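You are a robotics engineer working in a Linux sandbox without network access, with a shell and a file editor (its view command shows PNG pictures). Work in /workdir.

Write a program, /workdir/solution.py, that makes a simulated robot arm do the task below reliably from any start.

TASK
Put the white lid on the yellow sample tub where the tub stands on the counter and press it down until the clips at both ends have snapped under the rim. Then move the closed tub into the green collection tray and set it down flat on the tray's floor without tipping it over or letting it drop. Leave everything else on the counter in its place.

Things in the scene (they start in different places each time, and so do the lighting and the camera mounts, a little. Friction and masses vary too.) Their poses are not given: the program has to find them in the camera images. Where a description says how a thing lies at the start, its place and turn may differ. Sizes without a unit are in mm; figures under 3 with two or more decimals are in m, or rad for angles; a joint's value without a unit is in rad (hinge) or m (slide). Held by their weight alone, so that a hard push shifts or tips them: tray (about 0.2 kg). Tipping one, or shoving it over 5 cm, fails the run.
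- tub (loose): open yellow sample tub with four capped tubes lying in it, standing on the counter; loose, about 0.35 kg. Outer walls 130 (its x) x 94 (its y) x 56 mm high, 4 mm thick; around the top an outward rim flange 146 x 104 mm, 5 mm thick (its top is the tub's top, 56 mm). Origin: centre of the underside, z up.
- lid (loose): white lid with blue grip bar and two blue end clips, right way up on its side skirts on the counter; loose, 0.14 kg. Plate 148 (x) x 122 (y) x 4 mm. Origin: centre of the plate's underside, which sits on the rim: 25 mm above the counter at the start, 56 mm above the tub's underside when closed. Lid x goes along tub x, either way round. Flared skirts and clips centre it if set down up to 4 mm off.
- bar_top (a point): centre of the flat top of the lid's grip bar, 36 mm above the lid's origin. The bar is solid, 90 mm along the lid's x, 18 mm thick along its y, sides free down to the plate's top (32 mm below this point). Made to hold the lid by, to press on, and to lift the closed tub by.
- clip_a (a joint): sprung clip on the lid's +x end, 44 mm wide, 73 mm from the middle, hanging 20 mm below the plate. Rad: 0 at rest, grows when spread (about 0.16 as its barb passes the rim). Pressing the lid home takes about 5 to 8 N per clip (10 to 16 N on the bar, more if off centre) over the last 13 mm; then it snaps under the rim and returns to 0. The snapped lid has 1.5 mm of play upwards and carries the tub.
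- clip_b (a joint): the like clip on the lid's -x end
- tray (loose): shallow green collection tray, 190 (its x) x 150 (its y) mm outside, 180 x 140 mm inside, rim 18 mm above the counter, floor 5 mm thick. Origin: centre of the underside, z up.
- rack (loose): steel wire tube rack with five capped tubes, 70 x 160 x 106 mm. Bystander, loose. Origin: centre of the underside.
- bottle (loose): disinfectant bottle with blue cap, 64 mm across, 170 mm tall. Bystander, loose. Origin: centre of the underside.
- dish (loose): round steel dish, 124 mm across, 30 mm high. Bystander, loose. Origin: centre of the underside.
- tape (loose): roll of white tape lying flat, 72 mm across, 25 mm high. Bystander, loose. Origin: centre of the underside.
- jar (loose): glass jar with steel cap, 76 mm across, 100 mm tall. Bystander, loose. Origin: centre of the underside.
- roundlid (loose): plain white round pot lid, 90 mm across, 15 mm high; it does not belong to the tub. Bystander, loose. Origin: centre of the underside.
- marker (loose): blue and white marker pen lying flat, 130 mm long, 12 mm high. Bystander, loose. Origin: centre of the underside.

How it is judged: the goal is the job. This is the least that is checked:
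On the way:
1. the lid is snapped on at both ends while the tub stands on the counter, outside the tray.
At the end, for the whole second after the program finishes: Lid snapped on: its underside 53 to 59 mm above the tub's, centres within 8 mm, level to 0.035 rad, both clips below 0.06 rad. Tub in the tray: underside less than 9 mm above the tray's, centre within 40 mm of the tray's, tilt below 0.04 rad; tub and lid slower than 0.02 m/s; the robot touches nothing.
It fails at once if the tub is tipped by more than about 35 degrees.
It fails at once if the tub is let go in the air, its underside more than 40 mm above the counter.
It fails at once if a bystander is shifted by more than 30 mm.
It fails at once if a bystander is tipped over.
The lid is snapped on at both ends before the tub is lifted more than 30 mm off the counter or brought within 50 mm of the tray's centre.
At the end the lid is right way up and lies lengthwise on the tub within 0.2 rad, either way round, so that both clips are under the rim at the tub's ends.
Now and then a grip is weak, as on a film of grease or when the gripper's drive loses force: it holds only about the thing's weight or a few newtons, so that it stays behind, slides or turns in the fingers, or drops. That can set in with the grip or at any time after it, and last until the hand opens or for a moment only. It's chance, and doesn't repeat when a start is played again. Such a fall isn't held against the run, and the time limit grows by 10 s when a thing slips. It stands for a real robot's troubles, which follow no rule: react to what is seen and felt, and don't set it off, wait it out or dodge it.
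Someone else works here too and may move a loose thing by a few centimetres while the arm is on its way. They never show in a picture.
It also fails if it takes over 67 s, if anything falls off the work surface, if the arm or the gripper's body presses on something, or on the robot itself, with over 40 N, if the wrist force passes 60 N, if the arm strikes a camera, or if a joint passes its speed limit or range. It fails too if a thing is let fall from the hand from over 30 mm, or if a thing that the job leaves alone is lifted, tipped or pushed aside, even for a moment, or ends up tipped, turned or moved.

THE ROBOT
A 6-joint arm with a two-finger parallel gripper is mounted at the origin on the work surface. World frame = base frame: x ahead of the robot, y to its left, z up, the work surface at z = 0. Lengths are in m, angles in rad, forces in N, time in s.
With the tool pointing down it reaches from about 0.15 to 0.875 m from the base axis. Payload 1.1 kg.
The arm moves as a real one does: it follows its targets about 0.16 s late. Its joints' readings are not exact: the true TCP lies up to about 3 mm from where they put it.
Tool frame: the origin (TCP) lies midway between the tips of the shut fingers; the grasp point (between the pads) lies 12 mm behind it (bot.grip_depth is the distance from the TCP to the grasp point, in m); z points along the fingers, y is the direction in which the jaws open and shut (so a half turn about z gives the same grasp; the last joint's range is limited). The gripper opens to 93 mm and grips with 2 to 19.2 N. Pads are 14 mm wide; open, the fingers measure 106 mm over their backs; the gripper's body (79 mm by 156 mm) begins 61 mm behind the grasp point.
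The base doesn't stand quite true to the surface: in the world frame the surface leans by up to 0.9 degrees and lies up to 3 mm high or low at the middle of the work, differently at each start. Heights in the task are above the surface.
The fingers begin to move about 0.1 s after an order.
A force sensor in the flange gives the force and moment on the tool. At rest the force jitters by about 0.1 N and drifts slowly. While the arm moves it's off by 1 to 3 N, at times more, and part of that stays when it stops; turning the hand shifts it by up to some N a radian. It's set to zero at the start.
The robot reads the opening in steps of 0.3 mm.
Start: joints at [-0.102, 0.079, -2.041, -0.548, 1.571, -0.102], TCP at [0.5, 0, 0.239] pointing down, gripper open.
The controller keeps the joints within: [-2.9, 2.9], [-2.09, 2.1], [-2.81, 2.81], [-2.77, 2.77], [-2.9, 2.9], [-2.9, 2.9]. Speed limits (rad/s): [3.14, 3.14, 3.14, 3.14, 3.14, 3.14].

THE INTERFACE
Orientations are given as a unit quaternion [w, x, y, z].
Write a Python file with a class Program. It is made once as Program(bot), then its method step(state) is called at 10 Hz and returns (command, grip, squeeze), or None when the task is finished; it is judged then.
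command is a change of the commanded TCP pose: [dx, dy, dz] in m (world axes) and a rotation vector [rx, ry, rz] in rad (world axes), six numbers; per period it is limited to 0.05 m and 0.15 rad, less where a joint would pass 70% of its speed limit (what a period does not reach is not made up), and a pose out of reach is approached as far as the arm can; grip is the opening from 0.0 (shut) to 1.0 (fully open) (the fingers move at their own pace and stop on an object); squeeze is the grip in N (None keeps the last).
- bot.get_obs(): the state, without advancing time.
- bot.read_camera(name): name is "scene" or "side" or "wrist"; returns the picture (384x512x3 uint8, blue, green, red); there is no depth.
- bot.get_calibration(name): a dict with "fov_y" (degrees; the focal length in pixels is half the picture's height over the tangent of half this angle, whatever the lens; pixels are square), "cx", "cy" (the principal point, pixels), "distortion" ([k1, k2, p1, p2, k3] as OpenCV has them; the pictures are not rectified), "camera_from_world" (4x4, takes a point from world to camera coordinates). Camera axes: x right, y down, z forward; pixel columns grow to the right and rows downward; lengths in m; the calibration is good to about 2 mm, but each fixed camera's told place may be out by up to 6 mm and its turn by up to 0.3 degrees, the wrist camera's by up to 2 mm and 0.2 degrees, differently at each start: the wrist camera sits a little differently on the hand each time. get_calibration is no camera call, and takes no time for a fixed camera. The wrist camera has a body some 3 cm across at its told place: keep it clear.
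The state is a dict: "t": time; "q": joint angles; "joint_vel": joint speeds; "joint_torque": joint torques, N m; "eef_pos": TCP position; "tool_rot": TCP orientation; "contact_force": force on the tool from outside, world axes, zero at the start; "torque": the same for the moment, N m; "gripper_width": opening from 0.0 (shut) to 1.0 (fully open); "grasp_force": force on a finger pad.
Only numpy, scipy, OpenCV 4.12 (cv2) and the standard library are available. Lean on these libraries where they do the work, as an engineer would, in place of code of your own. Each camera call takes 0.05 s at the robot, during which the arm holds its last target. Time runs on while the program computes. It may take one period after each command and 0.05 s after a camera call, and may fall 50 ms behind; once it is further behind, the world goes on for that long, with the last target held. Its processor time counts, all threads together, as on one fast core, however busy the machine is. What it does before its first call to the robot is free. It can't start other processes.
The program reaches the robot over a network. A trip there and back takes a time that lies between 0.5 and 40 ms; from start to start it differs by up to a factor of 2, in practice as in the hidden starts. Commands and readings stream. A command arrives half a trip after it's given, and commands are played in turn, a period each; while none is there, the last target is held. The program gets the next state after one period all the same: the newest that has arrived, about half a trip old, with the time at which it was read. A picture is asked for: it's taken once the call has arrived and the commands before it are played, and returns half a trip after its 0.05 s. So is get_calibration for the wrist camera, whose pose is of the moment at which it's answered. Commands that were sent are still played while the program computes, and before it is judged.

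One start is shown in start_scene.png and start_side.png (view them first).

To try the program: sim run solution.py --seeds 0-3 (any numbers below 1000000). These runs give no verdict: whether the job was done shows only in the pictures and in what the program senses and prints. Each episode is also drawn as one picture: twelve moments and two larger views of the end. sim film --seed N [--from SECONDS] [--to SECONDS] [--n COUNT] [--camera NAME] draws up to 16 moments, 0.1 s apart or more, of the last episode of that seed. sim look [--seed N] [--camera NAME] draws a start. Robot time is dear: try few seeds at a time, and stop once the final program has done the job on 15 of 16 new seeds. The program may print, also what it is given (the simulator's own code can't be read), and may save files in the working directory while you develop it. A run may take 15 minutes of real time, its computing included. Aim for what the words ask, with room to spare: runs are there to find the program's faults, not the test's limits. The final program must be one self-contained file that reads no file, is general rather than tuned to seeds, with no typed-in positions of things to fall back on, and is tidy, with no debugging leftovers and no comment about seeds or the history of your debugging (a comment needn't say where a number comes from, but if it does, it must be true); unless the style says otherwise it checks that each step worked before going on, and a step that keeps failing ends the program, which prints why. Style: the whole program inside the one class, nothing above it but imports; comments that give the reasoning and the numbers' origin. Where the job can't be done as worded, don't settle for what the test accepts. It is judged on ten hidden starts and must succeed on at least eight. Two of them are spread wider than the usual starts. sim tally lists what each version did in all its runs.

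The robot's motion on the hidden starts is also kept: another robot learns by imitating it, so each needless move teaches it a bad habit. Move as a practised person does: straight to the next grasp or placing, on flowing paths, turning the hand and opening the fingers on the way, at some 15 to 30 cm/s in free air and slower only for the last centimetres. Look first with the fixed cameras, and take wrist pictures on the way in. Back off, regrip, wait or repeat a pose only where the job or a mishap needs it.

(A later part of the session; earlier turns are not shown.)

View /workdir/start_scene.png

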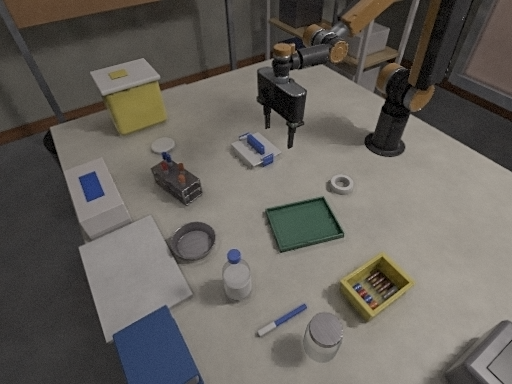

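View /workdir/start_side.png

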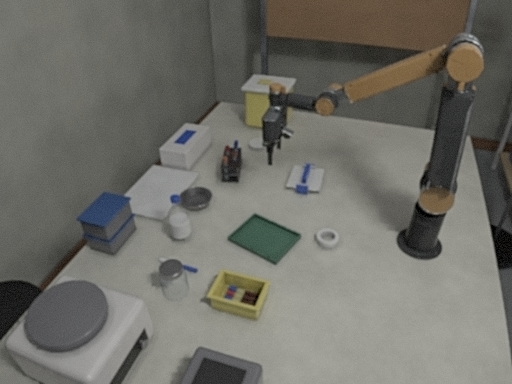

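```bash
cd /workdir; cat dev/vis.py > dev/e1.py; cat >> dev/e1.py <<'E'
import pickle
class Program(V):
    def __init__(s,bot):
        cv2.setNumThreads(1)
        s.bot=bot;s.st=bot.get_obs();s.cmd=np.r_[s.st['eef_pos'],0,0,0.];s.grip=1.;s.log=[];s.pics=[];s.g=s.run();s.tag=''
    def step(s,st):
        s.st=st;s.log.append((dict(st),s.cmd.copy(),s.tag))
        try:p=next(s.g)
        except StopIteration:
            pickle.dump((s.log,s.pics),open('/workdir/data/e1.pkl','wb'));return None
        d=p-s.cmd;s.cmd=p.copy();return d,s.grip,19.2
    def pic(s,tag,n='wrist'):
        o0=s.bot.get_obs();im=s.bot.read_camera(n);o1=s.bot.get_obs();c=s.bot.get_calibration(n);o2=s.bot.get_obs()
        s.pics.append((tag,n,im,c,o0,o1,o2));return s.view(im,c)
    def go(s,p,v=.25,every=0,wait=5):
        a=s.cmd.copy();p=np.array(p,float);n=int(max(3,np.linalg.norm((p-a)[:3])/v*16,abs(p[5]-a[5])/.08))
        for i in range(1,n+1):
            yield a+(p-a)*(1-np.cos(np.pi*i/n))/2
            if every and i%every==0:s.pic('mov')
        for i in range(wait): yield s.cmd
    def run(s):
        vs=[s.pic('f',n) for n in('scene','side')]
        lid=s.search('lid',vs,.025)[0][0];tub=s.search('tub',vs,0)[0][0]
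        w=lambda a,b:b+(a-b+np.pi/2)%np.pi-np.pi/2
        lid[5]=w(lid[5],0);tub[5]=w(tub[5],lid[5]);print(lid,tub)
        def at(o,dx,dy,z):
            c,n=np.cos(o[5]),np.sin(o[5]);return [o[0]+c*dx-n*dy,o[1]+n*dx+c*dy,z,0,0,o[5]]
        s.tag='look'
        for k,(dx,dy,z) in enumerate([(.07,.05,.17),(-.05,-.06,.17),(0,0,.13),(0,0,.08)]):
            yield from s.go(at(lid,dx,dy,z),every=2 if k in(1,) else 0);v=s.pic('lid')
            if k>=2: lid=s.fit('lid',[v],lid,[.03,.03,.0001,0,0,.3],(.008,.003,.001))[0];print(lid)
        s.grip=.6;s.tag='down'
        yield from s.go(at(lid,0,0,.037),.1);s.pic('lid');s.grip=0;s.tag='close'
        for i in range(12): yield s.cmd
        s.pic('held');s.tag='lift'
        yield from s.go(at(lid,0,0,.17));v=s.pic('held');s.tag='carry'
        H=s.matrix(s.cmd)
        yield from s.go(at(tub,-.02,0,.17),every=4);s.pic('tub')
        for dx,z in((-.018,.15),(-.01,.125)):
            yield from s.go(at(tub,dx,0,z));v=s.pic('tub')
            T=s.matrix(np.r_[s.st['eef_pos'],0,0,s.cmd[5]])
            v.hide=[(((0,0,-.01),(.076,.063,.003)),T),(((0,0,0),(.081,.026,.022)),T)]
            tub,e,m=s.fit('tub',[v],tub,[.03,.03,.005,0,0,.3],(.008,.003,.001));print(tub,e,m)
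        for n in('scene','side'):s.pic('f2',n)
        s.tag='set'
        yield from s.go(at(tub,0,0,.11),.1)
        f0=s.st['contact_force'][2];s.tag='press'
        for i in range(70):
            if s.st['contact_force'][2]-f0>26:break
            yield s.cmd-[0,0,.002 if i<8 else .001,0,0,0]
            if i in (14,18,22,26,30):s.pic('press')
        for i in range(3): yield s.cmd
        s.pic('pressed');s.tag='up'
        yield from s.go(s.cmd+[0,0,.025,0,0,0],.05);s.pic('up')
        for n in('scene','side'):s.pic('f3',n)
        s.tag='dn'
        for i in range(20):
            if s.st['contact_force'][2]-f0>5:break
            yield s.cmd-[0,0,.003,0,0,0]
        s.grip=.6;s.tag='open'
        for i in range(8): yield s.cmd
E
sim run dev/e1.py --seeds 0-0
cat > dev/p1.py <<'E'
import pickle,numpy as np,cv2
from scipy.spatial.transform import Rotation as R
np.set_printoptions(precision=1,suppress=True,linewidth=200)
L,P=pickle.load(open('data/e1.pkl','rb'))
for st,c,tag in L:
    e=(R.from_quat(st['tool_rot'],scalar_first=True)*R.from_euler('x',np.pi)).as_euler('xyz')
    print('%.3f'%st['t'],tag,c[:3]*1e3,(st['eef_pos']-c[:3])*1e3,(e-c[3:])*1e3,st['contact_force'],'%.1f %.1f'%(st['gripper_width']*93,st['grasp_force']))
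for p in P: print(p[0],p[1],p[4]['t'],p[5]['t'],p[6]['t'])
ims=[p[2] for p in P if p[0]!='mov'];ims+=[ims[0]*0]*(-len(ims)%4)
cv2.imwrite('pics/e.png',np.vstack([np.hstack(ims[i:i+4]) for i in range(0,len(ims),4)]))
E
python3 dev/p1.py
```

View /workdir/pics/e.png

```text
seed 0: ran (23.64 s, 0.13 s of it while the program computed)
  peaks (forces smoothed over 0.04 s; joint_speed as a share of its limit): {'wrist_N': 31.73, 'joint_speed': 0.4}
  printed:
    [ 0.48230329  0.01610188  0.0269002   0.          0.         -0.98932059] [ 0.38869199  0.24120131  0.00738525  0.          0.         -1.38503535]
    [ 0.48545676  0.01569844  0.02682658  0.          0.         -0.98568617]
    [ 0.48508263  0.01543038  0.02672522  0.          0.         -0.99160104]
    [ 0.39104543  0.24127394  0.00313628  0.          0.         -1.38607751] [0.00057722 0.00023381 0.00182624 0.         0.         0.00639875] [np.float32(0.74504375)]
    [ 0.39159384  0.24070771  0.00261974  0.          0.         -1.39287683] [0.00090839 0.00030664 0.00347131 0.         0.         0.00729571] [np.float32(0.6627236)]
seed 0 drawn, picture: /workdir/pics/film_13_0.png
1 run
0.000  [499.4   0.1 237.6] [0. 0. 0.] [0.3 2.5 0. ] [0. 0. 0.] 93.1 0.0
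0.342 look [500.5  -0.2 236.4] [-1.1  0.3  1.1] [ 0.3  2.5 16.4] [-0.2  0.2  0.1] 93.1 0.0
0.442 look [503.6  -0.9 233.1] [-3.7  1.   4.4] [ 0.1  1.3 54.9] [-0.4 -0.2  0.3] 93.1 0.0
0.542 look [508.6  -2.1 227.7] [-6.4  1.9  8. ] [  0.    0.1 100.5] [-0.4 -0.1 -0.7] 93.1 0.0
0.642 look [515.2  -3.7 220.7] [-9.1  2.7 10.9] [  0.    0.1 142.4] [0.5 0.8 0.6] 93.1 0.0
0.742 look [522.8  -5.5 212.5] [-11.1   3.3  13.1] [ -0.    0.1 175.3] [ 0.2 -0.8 -0.1] 93.1 0.0
0.842 look [531.   -7.4 203.8] [-12.5   3.6  14.5] [ -0.    0.4 196.6] [ 2.5 -1.6  0. ] 93.1 0.0
0.942 look [539.1  -9.4 195. ] [-13.    3.7  14.9] [ -0.2   0.6 204.5] [ 3.3 -2.8 -0.6] 93.1 0.0
1.042 look [546.7 -11.2 186.9] [-12.6   3.6  14.4] [ -0.4   0.9 198.7] [ 5.  -1.8  0.6] 93.1 0.0
1.142 look [553.3 -12.7 179.9] [-11.3   3.3  12.8] [ -0.7   1.2 179.3] [ 6.2 -2.8 -0. ] 93.1 0.0
1.242 look [558.3 -13.9 174.5] [-9.3  2.8 10.5] [ -1.    1.4 147.8] [ 5.9 -3.7 -0.1] 93.1 0.0
1.342 look [561.5 -14.7 171.2] [-6.7  2.2  7.4] [ -1.5   1.6 106.3] [ 6.9 -4.9 -1.1] 93.1 0.0
1.442 look [562.5 -14.9 170. ] [-3.6  1.4  3.9] [-1.7  1.7 57.7] [ 7.7 -6.4 -0.2] 93.1 0.0
1.542 look [562.5 -14.9 170. ] [-1.3  0.9  1.3] [-1.9  1.6 21. ] [ 7.5 -5.9 -0.2] 93.1 0.0
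1.642 look [562.5 -14.9 170. ] [-0.2  0.6  0.7] [-1.2  1.   6.6] [ 8.3 -6.3  0.3] 93.1 0.0
1.742 look [562.5 -14.9 170. ] [0.3 0.3 1. ] [-0.3  0.2  2.1] [ 7.9 -6.  -0.1] 93.1 0.0
1.842 look [562.5 -14.9 170. ] [0.5 0.2 1.1] [ 0.1 -0.1  0.7] [ 7.9 -6.1 -0.3] 93.1 0.0
1.942 look [562.5 -14.9 170. ] [0.6 0.1 1.1] [ 0.1 -0.1  0.3] [ 8.2 -6.  -0.5] 93.1 0.0
2.108 look [558.7 -14.  170. ] [ 4.5 -1.   1. ] [ 0.2 -0.2  0. ] [ 7.9 -5.9 -0.5] 93.1 0.0
2.208 look [547.5 -11.1 170. ] [14.2 -3.6  0.5] [-0.1  0.1 -0.6] [ 7.4 -6.  -0.1] 93.1 0.0
2.375 look [530.   -6.7 170. ] [20.  -5.8  0.5] [-0.5  0.5 -1.7] [ 7.9 -6.9 -0.3] 93.1 0.0
2.475 look [508.   -1.2 170. ] [31.1 -8.4  0.5] [-0.3  0.3 -1.6] [ 8.2 -6.4 -0.5] 93.1 0.0
2.642 look [483.6   5.  170. ] [29.5 -7.8  1.2] [ 0.1 -0.2 -1. ] [ 8.7 -6.5 -0.2] 93.1 0.0
2.742 look [459.2  11.2 170. ] [37.5 -9.9  0.9] [-0.2  0.1 -1.5] [ 8.8 -5.5 -1.4] 93.1 0.0
2.908 look [437.2  16.7 170. ] [28.1 -7.3  1.5] [ 0.4 -0.4 -0.8] [ 8.8 -7.  -0.1] 93.1 0.0
3.008 look [419.8  21.1 170. ] [29.8 -7.8  1.2] [ 0.  -0.  -1.3] [ 6.9 -7.6 -0. ] 93.1 0.0
3.167 look [408.6  24.  170. ] [16.8 -4.4  1.5] [ 0.6 -0.5 -0.7] [ 7.5 -6.3 -0.7] 93.1 0.0
3.267 look [404.7  24.9 170. ] [11.2 -3.   1.3] [ 0.5 -0.3 -0.7] [ 8.  -6.3  0.5] 93.1 0.0
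3.425 look [404.7  24.9 170. ] [ 2.4 -0.6  1.2] [ 0.5 -0.4 -0.2] [ 7.5 -6.4 -0.1] 93.1 0.0
3.525 look [404.7  24.9 170. ] [ 1.2 -0.2  1.1] [ 0.3 -0.2 -0.2] [ 7.9 -6.  -0.3] 93.1 0.0
3.625 look [404.7  24.9 170. ] [ 0.9 -0.2  0.9] [-0.1  0.1 -0.2] [ 7.6 -6.2 -0.3] 93.1 0.0
3.725 look [404.7  24.9 170. ] [ 0.8 -0.2  0.8] [-0.3  0.1 -0.2] [ 7.4 -6.3 -0.3] 93.1 0.0
3.825 look [404.7  24.9 170. ] [ 0.7 -0.1  0.9] [-0.2  0.  -0.1] [ 7.5 -6.3 -0.3] 93.1 0.0
3.983 look [412.1  24.1 166.2] [-6.6  0.8  4.8] [ 0.3 -0.4 -0. ] [ 7.3 -6.2  0.1] 93.1 0.0
4.083 look [431.5  21.9 156.2] [-22.2   2.7  13.3] [ 1.9 -1.5  0. ] [ 7.  -6.8  0.3] 93.1 0.0
4.183 look [455.5  19.2 143.8] [-33.    4.5  20.1] [ 3.4 -2.6  1. ] [ 7.3 -7.4  0.2] 93.1 0.0
4.283 look [474.9  16.9 133.8] [-32.5   4.7  19.8] [ 2.3 -1.8  1.4] [ 7.7 -6.3  0. ] 93.1 0.0
4.383 look [482.3  16.1 130. ] [-20.1   3.3  12.1] [-0.  -0.1  1.3] [ 6.9 -5.7 -0.5] 93.1 0.0
4.483 look [482.3  16.1 130. ] [-7.2  1.8  3.9] [-2.1  1.5  1.1] [ 8.1 -5.8 -0.6] 93.1 0.0
4.583 look [482.3  16.1 130. ] [-2.   1.1  1. ] [-2.   1.4  1.2] [ 8.1 -6.3 -0.4] 93.1 0.0
4.683 look [482.3  16.1 130. ] [-0.3  0.6  1.3] [-0.  -0.1  0.9] [ 7.1 -6.7  0.3] 93.1 0.0
4.783 look [482.3  16.1 130. ] [0.3 0.3 1.6] [ 0.9 -0.8  0.6] [ 7.4 -6.3 -0.3] 93.1 0.0
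4.883 look [482.3  16.1 130. ] [0.5 0.2 1.5] [ 0.8 -0.8  0.3] [ 7.5 -6.3 -0.2] 93.1 0.0
5.042 look [483.1  16.  117.5] [ 0.1  0.1 13.6] [ 1.2 -1.  -0.8] [ 7.2 -6.7  0.1] 93.1 0.0
5.142 look [484.7  15.8  92.5] [ 0.8  0.1 33.4] [ 5.6 -4.5 -2.1] [ 6.6 -7.  -0.5] 93.1 0.0
5.242 look [485.5  15.7  80. ] [ 1.4  0.  29. ] [ 5.4 -4.3 -1.8] [ 8.4 -7.3  0.3] 93.1 0.0
5.342 look [485.5  15.7  80. ] [ 0.9 -0.1 10.6] [-0.  -0.1 -0.8] [ 7.8 -6.2 -0.4] 93.1 0.0
5.442 look [485.5  15.7  80. ] [ 0.5 -0.1  2.5] [-2.1  1.5 -0.4] [ 7.5 -6.7 -0.1] 93.1 0.0
5.542 look [485.5  15.7  80. ] [ 1.2 -0.1  1.8] [ 0.5 -0.5 -0.2] [ 8.  -6.6 -0.2] 93.1 0.0
5.642 look [485.5  15.7  80. ] [ 1.3 -0.2  1.9] [ 1.4 -1.3 -0.1] [ 7.7 -6.3 -0.1] 93.1 0.0
5.742 look [485.5  15.7  80. ] [ 1.1 -0.1  1.8] [ 1.4 -1.3 -0.1] [ 8.1 -6.4  0.1] 93.1 0.0
5.908 down [485.4  15.7  77.1] [ 1.  -0.1  4.2] [ 0.9 -0.9  0.3] [ 7.9 -6.3  0.1] 93.1 0.0
6.008 down [485.4  15.6  69.2] [ 1.1 -0.1 10.5] [ 1.4 -1.2  1.3] [ 7.9 -5.8  0.5] 76.9 0.0
6.108 down [485.3  15.6  58.5] [ 1.3 -0.  16.1] [ 1.7 -1.4  2.7] [ 7.9 -6.   0.5] 58.7 0.0
6.208 down [485.2  15.5  47.8] [ 1.1  0.1 17.7] [ 0.8 -0.8  2.9] [ 7.4 -6.9  0.4] 56.3 0.0
6.308 down [485.1  15.4  39.9] [ 0.7  0.2 14.9] [-0.6  0.3  2.7] [ 7.  -6.7 -0.1] 55.8 0.0
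6.408 down [485.1  15.4  37. ] [0.3 0.1 8.4] [-1.6  1.1  1.7] [ 7.7 -6.4 -0.3] 55.8 0.0
6.508 down [485.1  15.4  37. ] [ 0.1 -0.   2.7] [-2.1  1.4  0.7] [ 6.9 -6.7 -0.2] 55.8 0.0
6.608 down [485.1  15.4  37. ] [ 0.4 -0.1  1.1] [-1.1  0.7  0.2] [ 7.8 -6.1 -0.2] 55.8 0.0
6.708 down [485.1  15.4  37. ] [ 0.7 -0.1  1.2] [ 0.1 -0.2  0.1] [ 7.7 -6.   0. ] 55.8 0.0
6.808 down [485.1  15.4  37. ] [ 0.7 -0.1  1.2] [ 0.4 -0.5  0.1] [ 7.8 -6.3 -0. ] 55.8 0.0
6.908 down [485.1  15.4  37. ] [ 0.8 -0.1  1.3] [ 0.5 -0.5  0.1] [ 7.5 -5.9 -0.1] 55.8 0.0
7.075 close [485.1  15.4  37. ] [ 0.7 -0.1  1.1] [ 0.3 -0.4  0.1] [ 7.7 -5.9  0.1] 55.8 0.0
7.175 close [485.1  15.4  37. ] [ 0.6 -0.1  1. ] [ 0.  -0.2 -0. ] [ 7.5 -5.7 -0. ] 39.5 0.0
7.275 close [485.1  15.4  37. ] [ 0.7 -0.1  1. ] [ 0.4 -0.3 -0. ] [ 7.1 -6.4  1. ] 17.9 19.2
7.375 close [485.1  15.4  37. ] [ 0.7 -0.   1. ] [ 0.5 -0.3  0. ] [ 8.  -6.   0.6] 17.9 19.2
7.475 close [485.1  15.4  37. ] [ 0.8 -0.   1. ] [ 0.6 -0.2 -0. ] [ 7.7 -6.1  0.5] 17.9 19.2
7.575 close [485.1  15.4  37. ] [ 0.8 -0.   1. ] [ 0.5 -0.3 -0. ] [ 7.6 -6.   0.7] 17.9 19.2
7.675 close [485.1  15.4  37. ] [ 0.7 -0.   1. ] [ 0.5 -0.3 -0. ] [ 7.6 -6.1  0.7] 17.9 19.2
7.775 close [485.1  15.4  37. ] [ 0.8 -0.1  1. ] [ 0.5 -0.3 -0. ] [ 7.7 -6.   0.7] 17.9 19.2
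7.875 close [485.1  15.4  37. ] [ 0.7 -0.   1. ] [ 0.5 -0.3  0. ] [ 7.7 -5.9  0.4] 17.9 19.2
7.975 close [485.1  15.4  37. ] [ 0.7 -0.   1. ] [ 0.5 -0.2  0. ] [ 7.5 -6.1  0.6] 17.9 19.2
8.075 close [485.1  15.4  37. ] [ 0.8 -0.   1. ] [ 0.6 -0.3 -0. ] [ 7.9 -5.9  0.7] 17.9 19.2
8.175 close [485.1  15.4  37. ] [ 0.7 -0.   1. ] [ 0.4 -0.2  0. ] [ 8.  -6.   0.8] 17.9 19.2
8.342 lift [485.1  15.4  42.1] [ 0.7 -0.  -4.1] [ 0.1  0.1 -0. ] [ 8.2 -6.2  2. ] 17.9 19.2
8.442 lift [485.1  15.4  56.5] [ -0.6   0.  -17.5] [-4.7  3.6 -0. ] [ 7.3 -6.4 -2.3] 17.9 19.1
8.542 lift [485.1  15.4  78.1] [ -1.3   0.1 -30.3] [-6.6  5.  -0.1] [ 8.1 -6.  -2.5] 17.9 19.1
8.642 lift [485.1  15.4 103.5] [ -1.9   0.1 -39.2] [-7.7  5.9 -0. ] [ 7.6 -7.7 -2.4] 17.9 19.1
8.742 lift [485.1  15.4 128.9] [ -1.3   0.1 -42. ] [-6.6  5.1 -0. ] [ 8.7 -6.3 -1.6] 17.9 19.1
8.842 lift [485.1  15.4 150.5] [ -0.7   0.  -38.5] [-5.   3.8 -0. ] [ 7.3 -6.1 -2.1] 17.9 19.1
8.942 lift [485.1  15.4 164.9] [ -0.3   0.  -29.2] [-3.2  2.5 -0. ] [ 6.5 -7.1 -1.5] 17.9 19.1
9.042 lift [485.1  15.4 170. ] [ -0.2   0.  -15.7] [-1.7  1.4 -0. ] [ 7.4 -6.6 -0.4] 17.9 19.1
9.142 lift [485.1  15.4 170. ] [-0.2  0.  -4.9] [-0.9  0.7 -0. ] [ 8.2 -6.1 -0.6] 17.9 19.1
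9.242 lift [485.1  15.4 170. ] [-0.2  0.  -1.2] [-1.4  1.1 -0. ] [ 7.7 -6.3 -1.3] 17.9 19.1
9.342 lift [485.1  15.4 170. ] [-0.3  0.  -0.7] [-2.4  1.8 -0. ] [ 8.1 -6.2 -1.4] 17.9 19.1
9.442 lift [485.1  15.4 170. ] [-0.1 -0.  -0.4] [-2.2  1.7 -0. ] [ 7.6 -6.2 -1.1] 17.9 19.1
9.542 lift [485.1  15.4 170. ] [ 0.2 -0.   0.1] [-1.5  1.2 -0. ] [ 8.  -6.4 -1.9] 17.9 19.1
9.708 carry [484.1  17.8 170. ] [ 1.4 -2.4  0.6] [-0.7  0.5  3.3] [ 7.8 -6.6 -1.8] 17.9 19.1
9.808 carry [481.3  24.8 170. ] [ 4.3 -8.8  1.2] [ 0.1 -0.5 10.2] [ 7.9 -7.4 -1.5] 17.9 19.1
9.908 carry [476.6  36.1 170. ] [  7.3 -15.7   1.5] [ 0.4 -0.6 20.2] [ 7.9 -6.8 -1.5] 17.9 19.1
10.008 carry [470.4  51.4 170. ] [  9.7 -21.9   1.2] [-0.  -0.4 31. ] [ 7.3 -6.4 -2.6] 17.9 19.1
10.175 carry [462.8  70.  170. ] [  9.8 -21.8   1.4] [ 0.2 -0.5 34.6] [ 8.2 -7.  -1.5] 17.9 19.1
10.275 carry [454.2  91.2 170. ] [ 13.6 -30.8   1.3] [ 0.2 -0.5 45.7] [ 7.6 -8.7 -1.4] 17.9 19.1
10.375 carry [444.8 114.2 170. ] [ 15.6 -35.5   1.3] [ 0.1 -0.4 53.3] [ 8.5 -8.1 -2. ] 17.9 19.1
10.475 carry [435.  138.1 170. ] [ 16.8 -37.8   1.4] [ 0.3 -0.4 57.9] [ 9.1 -7.9 -0.9] 17.9 19.1
10.642 carry [425.3 162.1 170. ] [ 13.1 -29.    1.5] [ 0.6 -0.3 48.9] [  9.1 -10.3  -1.4] 17.9 19.1
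10.742 carry [415.9 185.1 170. ] [ 15.8 -35.4   1.5] [ 0.6 -0.4 54.2] [  9.4 -10.1  -1. ] 17.9 19.1
10.842 carry [407.2 206.3 170. ] [ 15.8 -35.2   1.5] [ 0.6 -0.3 54.3] [ 8.3 -9.9 -2.4] 17.9 19.1
10.942 carry [399.7 224.9 170. ] [ 14.  -32.2   1.5] [ 0.6 -0.2 50.5] [  9.3 -10.   -1.9] 17.9 19.1
11.108 carry [393.4 240.2 170. ] [  8.3 -19.8   1.9] [ 2.   0.  34.4] [  8.4 -10.7  -1.9] 17.9 19.1
11.208 carry [388.8 251.5 170. ] [  8.4 -19.8   2. ] [ 2.6  0.2 30.9] [ 8.4 -9.3 -2. ] 17.9 19.1
11.308 carry [386.  258.5 170. ] [  6.4 -14.7   2. ] [ 2.5  0.4 23.3] [  8.5 -10.7  -1.2] 17.9 19.1
11.408 carry [385.  260.9 170. ] [ 3.4 -7.8  2. ] [ 2.4  0.4 13.2] [  9.1 -10.9  -2.2] 17.9 19.1
11.575 carry [385.  260.9 170. ] [ 0.8 -1.2  1.6] [1.4 0.2 2.4] [  8.8 -10.3  -1.3] 17.9 19.1
11.675 carry [385.  260.9 170. ] [ 0.7 -0.6  1.3] [ 0.8 -0.   0.2] [  8.6 -11.   -1.2] 17.9 19.1
11.775 carry [385.  260.9 170. ] [ 0.8 -0.4  1.1] [ 0.5 -0.1 -0.5] [  9.1 -10.6  -1.1] 17.9 19.1
11.875 carry [385.  260.9 170. ] [ 0.8 -0.4  1. ] [ 0.3 -0.2 -0.6] [  8.8 -10.8  -1.4] 17.9 19.1
11.975 carry [385.  260.9 170. ] [ 0.7 -0.3  1. ] [ 0.1 -0.2 -0.4] [  9.2 -10.9  -1.5] 17.9 19.1
12.142 carry [385.1 260.4 165. ] [0.6 0.3 5.8] [-0.2 -0.3 -0.2] [  9.1 -10.7  -1.4] 17.9 19.1
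12.242 carry [385.3 259.4 155. ] [ 1.4  1.8 14.3] [ 3.1  0.7 -0.2] [  8.9 -10.1  -0.6] 17.9 19.1
12.342 carry [385.4 258.9 150. ] [ 0.9  2.  12.2] [2.4 0.5 1.1] [ 8.7 -9.9 -0.7] 17.9 19.1
12.442 carry [385.4 258.9 150. ] [0.2 0.8 4.3] [-1.5 -0.7  1.1] [ 8.3 -9.7 -1.4] 17.9 19.1
12.542 carry [385.4 258.9 150. ] [0.2 0.2 1.1] [-2.1 -0.9  0.6] [  9.  -10.3  -1.4] 17.9 19.1
12.642 carry [385.4 258.9 150. ] [0.6 0.2 1.1] [-0.3 -0.4  0.4] [  8.9 -10.2  -0.9] 17.9 19.1
12.742 carry [385.4 258.9 150. ] [0.7 0.1 1.1] [ 0.2 -0.1  0.2] [  9.  -10.3  -1. ] 17.9 19.1
12.842 carry [385.4 258.9 150. ] [0.7 0.1 1. ] [ 0.1 -0.1  0.1] [  9.  -10.2  -1. ] 17.9 19.1
13.008 carry [386.3 256.9 143.8] [-0.2  1.9  7.2] [0.7 0.1 0.4] [  9.2 -10.5  -0.7] 17.9 19.1
13.108 carry [388.2 253.1 131.2] [-1.2  5.  16.9] [2.8 0.9 1.1] [ 8.7 -9.7 -0.7] 17.9 19.1
13.208 carry [389.2 251.1 125. ] [-1.   4.2 14.4] [2.  0.6 0.8] [  9.1 -10.9  -1.1] 17.9 19.1
13.308 carry [389.2 251.1 125. ] [-0.4  1.2  5. ] [-1.8 -0.5 -0.2] [  8.7 -10.7  -2. ] 17.9 19.1
13.408 carry [389.2 251.1 125. ] [ 0.1 -0.1  1.2] [-2.7 -0.8 -0.6] [  8.4 -10.4  -1.6] 17.9 19.1
13.508 carry [389.2 251.1 125. ] [ 0.6 -0.   1.1] [-0.4 -0.1 -0.2] [  8.2 -10.   -1.1] 17.9 19.1
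13.608 carry [389.2 251.1 125. ] [0.8 0.1 1.2] [ 0.4  0.1 -0. ] [  8.4 -10.   -1.1] 17.9 19.1
13.708 carry [389.2 251.1 125. ] [0.8 0.1 1.2] [0.6 0.2 0. ] [  8.3 -10.4  -1.1] 17.9 19.1
13.983 set [389.8 248.5 121.2] [0.1 2.6 4.8] [0.7 0.2 1.9] [  8.4 -10.1  -0.6] 17.9 19.1
14.083 set [391.  243.3 113.8] [-0.6  6.5 10.5] [1.6 0.5 4.7] [ 8.4 -9.8 -0.1] 17.9 19.1
14.183 set [391.6 240.7 110. ] [-0.4  5.5  8.9] [1.  0.3 3.9] [  8.6 -10.3  -0.7] 17.9 19.1
14.283 set [391.6 240.7 110. ] [-0.1  1.6  3.2] [-1.5 -0.4  0.9] [  8.7 -10.7  -1.6] 17.9 19.1
14.383 set [391.6 240.7 110. ] [0.3 0.1 1. ] [-1.9 -0.5 -0.4] [  8.7 -10.9  -1.5] 17.9 19.1
14.483 set [391.6 240.7 110. ] [ 0.6 -0.   0.9] [-0.4 -0.1 -0.2] [  8.7 -10.6  -1.1] 17.9 19.1
14.583 set [391.6 240.7 110. ] [ 0.7 -0.   1. ] [ 0.1  0.  -0. ] [  8.8 -10.5  -1.4] 17.9 19.1
14.683 set [391.6 240.7 110. ] [ 0.7 -0.   1. ] [ 0.1  0.  -0. ] [  8.5 -10.6  -1.3] 17.9 19.1
14.783 press [391.6 240.7 108. ] [ 0.7 -0.   3. ] [ 0.3  0.1 -0. ] [  8.5 -10.7  -1. ] 17.9 19.1
14.883 press [391.6 240.7 106. ] [0.8 0.1 4.2] [1.  0.3 0. ] [  8.6 -11.1  -1.4] 17.9 19.1
14.983 press [391.6 240.7 104. ] [ 0.7 -0.   4.2] [ 0.3  0.1 -0. ] [  8.3 -10.4  -1.5] 17.9 19.1
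15.083 press [391.6 240.7 102. ] [ 0.6 -0.1  4.1] [-0.1 -0.  -0. ] [  8.2 -10.2  -0.9] 17.9 19.1
15.183 press [391.6 240.7 100. ] [ 0.6 -0.   4.1] [-0.1 -0.  -0. ] [  8.4 -10.3  -1. ] 17.9 19.1
15.283 press [391.6 240.7  98. ] [ 0.6 -0.   4.1] [-0.1  0.   0. ] [  8.8 -10.5  -1.2] 17.9 19.1
15.383 press [391.6 240.7  96. ] [ 0.7 -0.1  4.1] [-0.  -0.1 -0. ] [  8.4 -11.1  -1.4] 17.9 19.1
15.483 press [391.6 240.7  94. ] [ 0.7 -0.1  4.1] [ 0.  -0.1  0. ] [  8.  -10.5  -0.9] 17.9 19.1
15.583 press [391.6 240.7  93. ] [ 0.6 -0.1  3.1] [-0.2 -0.1  0.1] [  8.9 -11.1  -1.3] 17.9 19.1
15.683 press [391.6 240.7  92. ] [ 0.6 -0.1  2.6] [-0.3 -0.2  0. ] [  9.6 -10.4  -1.4] 17.9 19.1
15.783 press [391.6 240.7  91. ] [ 0.7 -0.1  2.6] [-0.  -0.2 -0. ] [  9.3 -10.2  -1.4] 17.9 19.1
15.883 press [391.6 240.7  90. ] [ 0.7 -0.1  2.6] [ 0.1 -0.1 -0. ] [  8.9 -10.3  -1.3] 17.9 19.1
15.983 press [391.6 240.7  89. ] [ 0.7 -0.1  2.6] [ 0.1 -0.1  0. ] [ 8.8 -9.9 -1.3] 17.9 19.1
16.083 press [391.6 240.7  88. ] [ 0.7 -0.1  2.6] [ 0.1 -0.1  0. ] [  8.9 -10.5  -1.3] 17.9 19.1
16.183 press [391.6 240.7  87. ] [ 0.7 -0.1  2.6] [ 0.1 -0.1  0. ] [  8.6 -10.6  -1.2] 17.9 19.1
16.350 press [391.6 240.7  86. ] [ 0.6 -0.1  2.1] [-0.2 -0.2  0. ] [  8.3 -10.6  -0.9] 17.9 19.1
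16.450 press [391.6 240.7  85. ] [ 0.7 -0.   2.5] [ 0.2 -0.1  0. ] [  8.4 -10.6  -1.2] 17.9 19.1
16.550 press [391.6 240.7  84. ] [ 0.7 -0.1  2.6] [ 0.1 -0.1 -0. ] [  8.6 -10.1  -1.1] 17.9 19.1
16.650 press [391.6 240.7  83. ] [ 0.7 -0.   2.6] [0.2 0.  0. ] [ 8.5 -9.9 -0.9] 17.9 19.1
16.817 press [391.6 240.7  82. ] [0.8 0.1 2.3] [ 0.5  0.3 -0. ] [ 8.7 -9.6 -0.8] 17.9 19.1
16.917 press [391.6 240.7  81. ] [0.8 0.1 2.7] [0.7 0.5 0. ] [ 8.7 -9.8 -0.4] 17.9 19.1
17.017 press [391.6 240.7  80. ] [0.9 0.1 2.8] [ 0.8  0.5 -0. ] [  8.6 -10.2   0.7] 17.9 19.1
17.117 press [391.6 240.7  79. ] [1.  0.2 2.9] [1.3 0.6 0. ] [  8.7 -10.    1.9] 17.9 19.1
17.283 press [391.6 240.7  78. ] [1.1 0.2 2.6] [1.5 0.6 0. ] [  8.6 -10.    2.6] 17.9 19.1
17.383 press [391.6 240.7  77. ] [1.2 0.2 3. ] [1.8 0.6 0. ] [  8.7 -10.6   3.2] 17.9 19.1
17.483 press [391.6 240.7  76. ] [1.2 0.3 3.2] [2.1 0.6 0. ] [  8.2 -10.7   4. ] 17.9 19.1
17.583 press [391.6 240.7  75. ] [1.2 0.2 3.1] [1.7 0.4 0. ] [ 9.7 -9.8  0.9] 17.9 19.1
17.742 press [391.6 240.7  74. ] [ 0.1 -0.3  1.6] [-1.9 -0.6  0. ] [ 8.1 -9.3  0.6] 17.9 19.1
17.842 press [391.6 240.7  73. ] [ 0.1 -0.3  2. ] [-1.6 -0.5  0. ] [ 8.  -9.   0.7] 17.9 19.1
17.942 press [391.6 240.7  72. ] [ 0.2 -0.2  2.2] [-1.2 -0.4  0. ] [ 8.2 -9.4  0.8] 17.9 19.1
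18.042 press [391.6 240.7  71. ] [ 0.4 -0.2  2.3] [-0.8 -0.3 -0. ] [ 8.5 -9.5  1. ] 17.9 19.1
18.200 press [391.6 240.7  70. ] [ 0.1 -0.6  1.5] [-2.  -1.8 -0.1] [  8.4 -10.6  -1.4] 17.9 19.1
18.300 press [391.6 240.7  69. ] [ 0.4 -0.3  2.2] [-0.5 -0.7 -0.1] [  8.5 -11.5   2.7] 17.9 19.2
18.400 press [391.6 240.7  68. ] [ 0.9 -0.1  3.1] [1.7 0.1 0. ] [  6.  -12.3   8.8] 17.9 19.2
18.500 press [391.6 240.7  67. ] [1.6 0.2 4. ] [ 4.7  0.9 -0. ] [  4.4 -13.2  14.6] 17.9 19.3
18.600 press [391.6 240.7  66. ] [2.2 0.6 5. ] [7.9 1.7 0. ] [  2.7 -13.5  19.7] 17.9 19.3
18.700 press [391.6 240.7  65. ] [3.  0.9 6. ] [10.8  2.5  0. ] [  2.2 -14.1  23.3] 17.9 19.4
18.800 press [391.6 240.7  64. ] [3.8 1.3 6.9] [13.7  3.2  0. ] [  0.6 -14.2  27.3] 17.9 19.3
18.900 press [391.6 240.7  64. ] [4.6 1.7 6.8] [16.6  4.   0.1] [  0.3 -15.2  30.7] 17.9 19.3
19.000 press [391.6 240.7  64. ] [5.1 1.9 6.8] [18.2  4.4  0. ] [  0.9 -15.3  30.5] 17.9 19.4
19.100 press [391.6 240.7  64. ] [5.2 1.9 6.8] [18.5  4.5  0. ] [  1.3 -14.9  30.6] 17.9 19.4
19.258 up [391.6 240.7  65. ] [5.2 1.9 5.9] [18.6  4.5  0. ] [  1.  -14.8  30.5] 17.9 19.4
19.358 up [391.6 240.7  67.7] [5.2 2.  3.2] [18.3  4.5  0. ] [  1.9 -14.5  29. ] 17.9 19.4
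19.458 up [391.6 240.7  71.7] [ 4.8  1.8 -0.8] [14.1  3.4 -0. ] [12.1 -9.  10.7] 17.9 19.2
19.558 up [391.6 240.7  76.5] [ 2.2  0.5 -5.5] [ 3.6  0.5 -0. ] [  9.9 -10.3   0.8] 17.9 19.1
19.658 up [391.6 240.7  81.3] [-0.3 -0.6 -8.5] [-4.6 -1.6 -0. ] [ 8.5 -9.4 -3.9] 17.9 19.1
19.758 up [391.6 240.7  85.3] [-1.3 -1.1 -8.5] [-6.6 -2.1  0. ] [  8.6 -10.5  -5.1] 17.9 19.1
19.858 up [391.6 240.7  88. ] [-1.3 -1.1 -6.4] [-5.5 -1.9 -0. ] [  8.3 -10.9  -5.2] 17.9 19.1
19.958 up [391.6 240.7  89. ] [-0.4 -0.7 -2.9] [-2.5 -1.  -0.1] [  8.6 -10.6  -4.1] 17.9 19.1
20.058 up [391.6 240.7  89. ] [ 0.2 -0.4 -0.4] [-1.1 -0.7 -0. ] [  9.  -10.3  -4.8] 17.9 19.1
20.158 up [391.6 240.7  89. ] [ 0.3 -0.3  0.4] [-0.9 -0.5  0. ] [  8.9 -10.2  -4.7] 17.9 19.1
20.258 up [391.6 240.7  89. ] [ 0.3 -0.3  0.5] [-1.  -0.5 -0. ] [  8.8 -10.1  -4.8] 17.9 19.1
20.358 up [391.6 240.7  89. ] [ 0.4 -0.2  0.6] [-0.8 -0.4  0. ] [  8.6 -10.2  -4.8] 17.9 19.1
20.458 up [391.6 240.7  89. ] [ 0.5 -0.2  0.7] [-0.5 -0.2 -0. ] [  8.8 -10.4  -4.9] 17.9 19.1
20.733 dn [391.6 240.7  86. ] [ 0.6 -0.1  3.9] [-0.2 -0.1 -0. ] [  8.9 -10.1  -4.9] 17.9 19.1
20.833 dn [391.6 240.7  83. ] [1.3 0.2 6.7] [ 2.9  0.7 -0. ] [  8.7 -10.6  -3.7] 17.9 19.1
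20.933 dn [391.6 240.7  80. ] [1.8 0.4 7.2] [ 3.5  0.9 -0. ] [  8.4 -10.7  -5.2] 17.9 19.1
21.033 dn [391.6 240.7  77. ] [1.6 0.3 6.7] [ 2.3  0.5 -0. ] [  8.6 -10.3  -4.6] 17.9 19.1
21.133 dn [391.6 240.7  74. ] [1.1 0.1 6.2] [ 1.   0.2 -0. ] [  8.8 -10.2  -4.5] 17.9 19.1
21.233 dn [391.6 240.7  71. ] [1. 0. 6.] [ 0.6  0.1 -0. ] [  9.3 -10.6  -4.2] 17.9 19.1
21.333 dn [391.6 240.7  68. ] [ 0.9 -0.   5.9] [ 0.3  0.  -0.1] [  9.  -10.2  -4.3] 17.9 19.1
21.433 dn [391.6 240.7  65. ] [1.4 0.2 6.4] [ 2.6  0.7 -0. ] [  8.7 -10.   -1.1] 17.9 19.1
21.533 dn [391.6 240.7  62. ] [3.3 1.2 8.9] [10.9  2.9  0. ] [  2.1 -13.2  21. ] 17.9 19.3
21.633 open [391.6 240.7  62. ] [5.4 2.1 8.8] [19.3  5.1  0. ] [  1.2 -14.5  29.3] 17.9 19.4
21.733 open [391.6 240.7  62. ] [2.3 0.7 3.4] [ 5.8  1.5 -0.1] [  9.  -10.3  -0. ] 34.1 0.0
21.833 open [391.6 240.7  62. ] [1.9 0.5 2.1] [ 4.2  1.  -0.1] [ 10.1 -10.    3.1] 52.8 1.4
21.933 open [391.6 240.7  62. ] [1.9 0.5 2.1] [ 4.3  1.1 -0.1] [ 10.2 -10.    3.5] 55.5 1.4
22.033 open [391.6 240.7  62. ] [2.  0.5 2.1] [ 4.3  1.1 -0.1] [ 10.3 -10.    3.5] 55.8 1.4
22.133 open [391.6 240.7  62. ] [2.  0.5 2.1] [ 4.3  1.1 -0.1] [ 10.2 -10.2   5.1] 55.8 2.3
22.233 open [391.6 240.7  62. ] [1.9 0.5 2. ] [ 4.   1.  -0.2] [10.5 -9.8  5.8] 55.8 2.6
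22.333 open [391.6 240.7  62. ] [2.  0.5 2.1] [ 4.1  1.  -0.1] [10.8 -9.7  5.8] 55.8 2.7
f scene 0.0 0.0583 0.0583
f side 0.0583 0.1083 0.1083
lid wrist 1.9417 2.0083 2.0083
mov wrist 2.2083 2.275 2.275
mov wrist 2.475 2.5417 2.5417
mov wrist 2.7417 2.8083 2.8083
mov wrist 3.0083 3.0667 3.0667
mov wrist 3.2667 3.325 3.325
lid wrist 3.825 3.8833 3.8833
lid wrist 4.8833 4.9417 4.9417
lid wrist 5.7417 5.8 5.8083
lid wrist 6.9083 6.9667 6.975
held wrist 8.175 8.2333 8.2417
held wrist 9.5417 9.6 9.6083
mov wrist 10.0083 10.0667 10.075
mov wrist 10.475 10.5333 10.5417
mov wrist 10.9417 11.0 11.0083
mov wrist 11.4083 11.4667 11.475
tub wrist 11.975 12.0333 12.0417
tub wrist 12.8417 12.9 12.9083
tub wrist 13.7083 13.775 13.775
f2 scene 13.775 13.8333 13.8333
f2 side 13.8333 13.8833 13.8833
press wrist 16.1833 16.25 16.25
press wrist 16.65 16.7167 16.7167
press wrist 17.1167 17.1833 17.1833
press wrist 17.5833 17.6417 17.6417
press wrist 18.0417 18.1 18.1
pressed wrist 19.1 19.1583 19.1583
up wrist 20.4583 20.5167 20.5167
f3 scene 20.5167 20.575 20.575
f3 side 20.575 20.6333 20.6333
```

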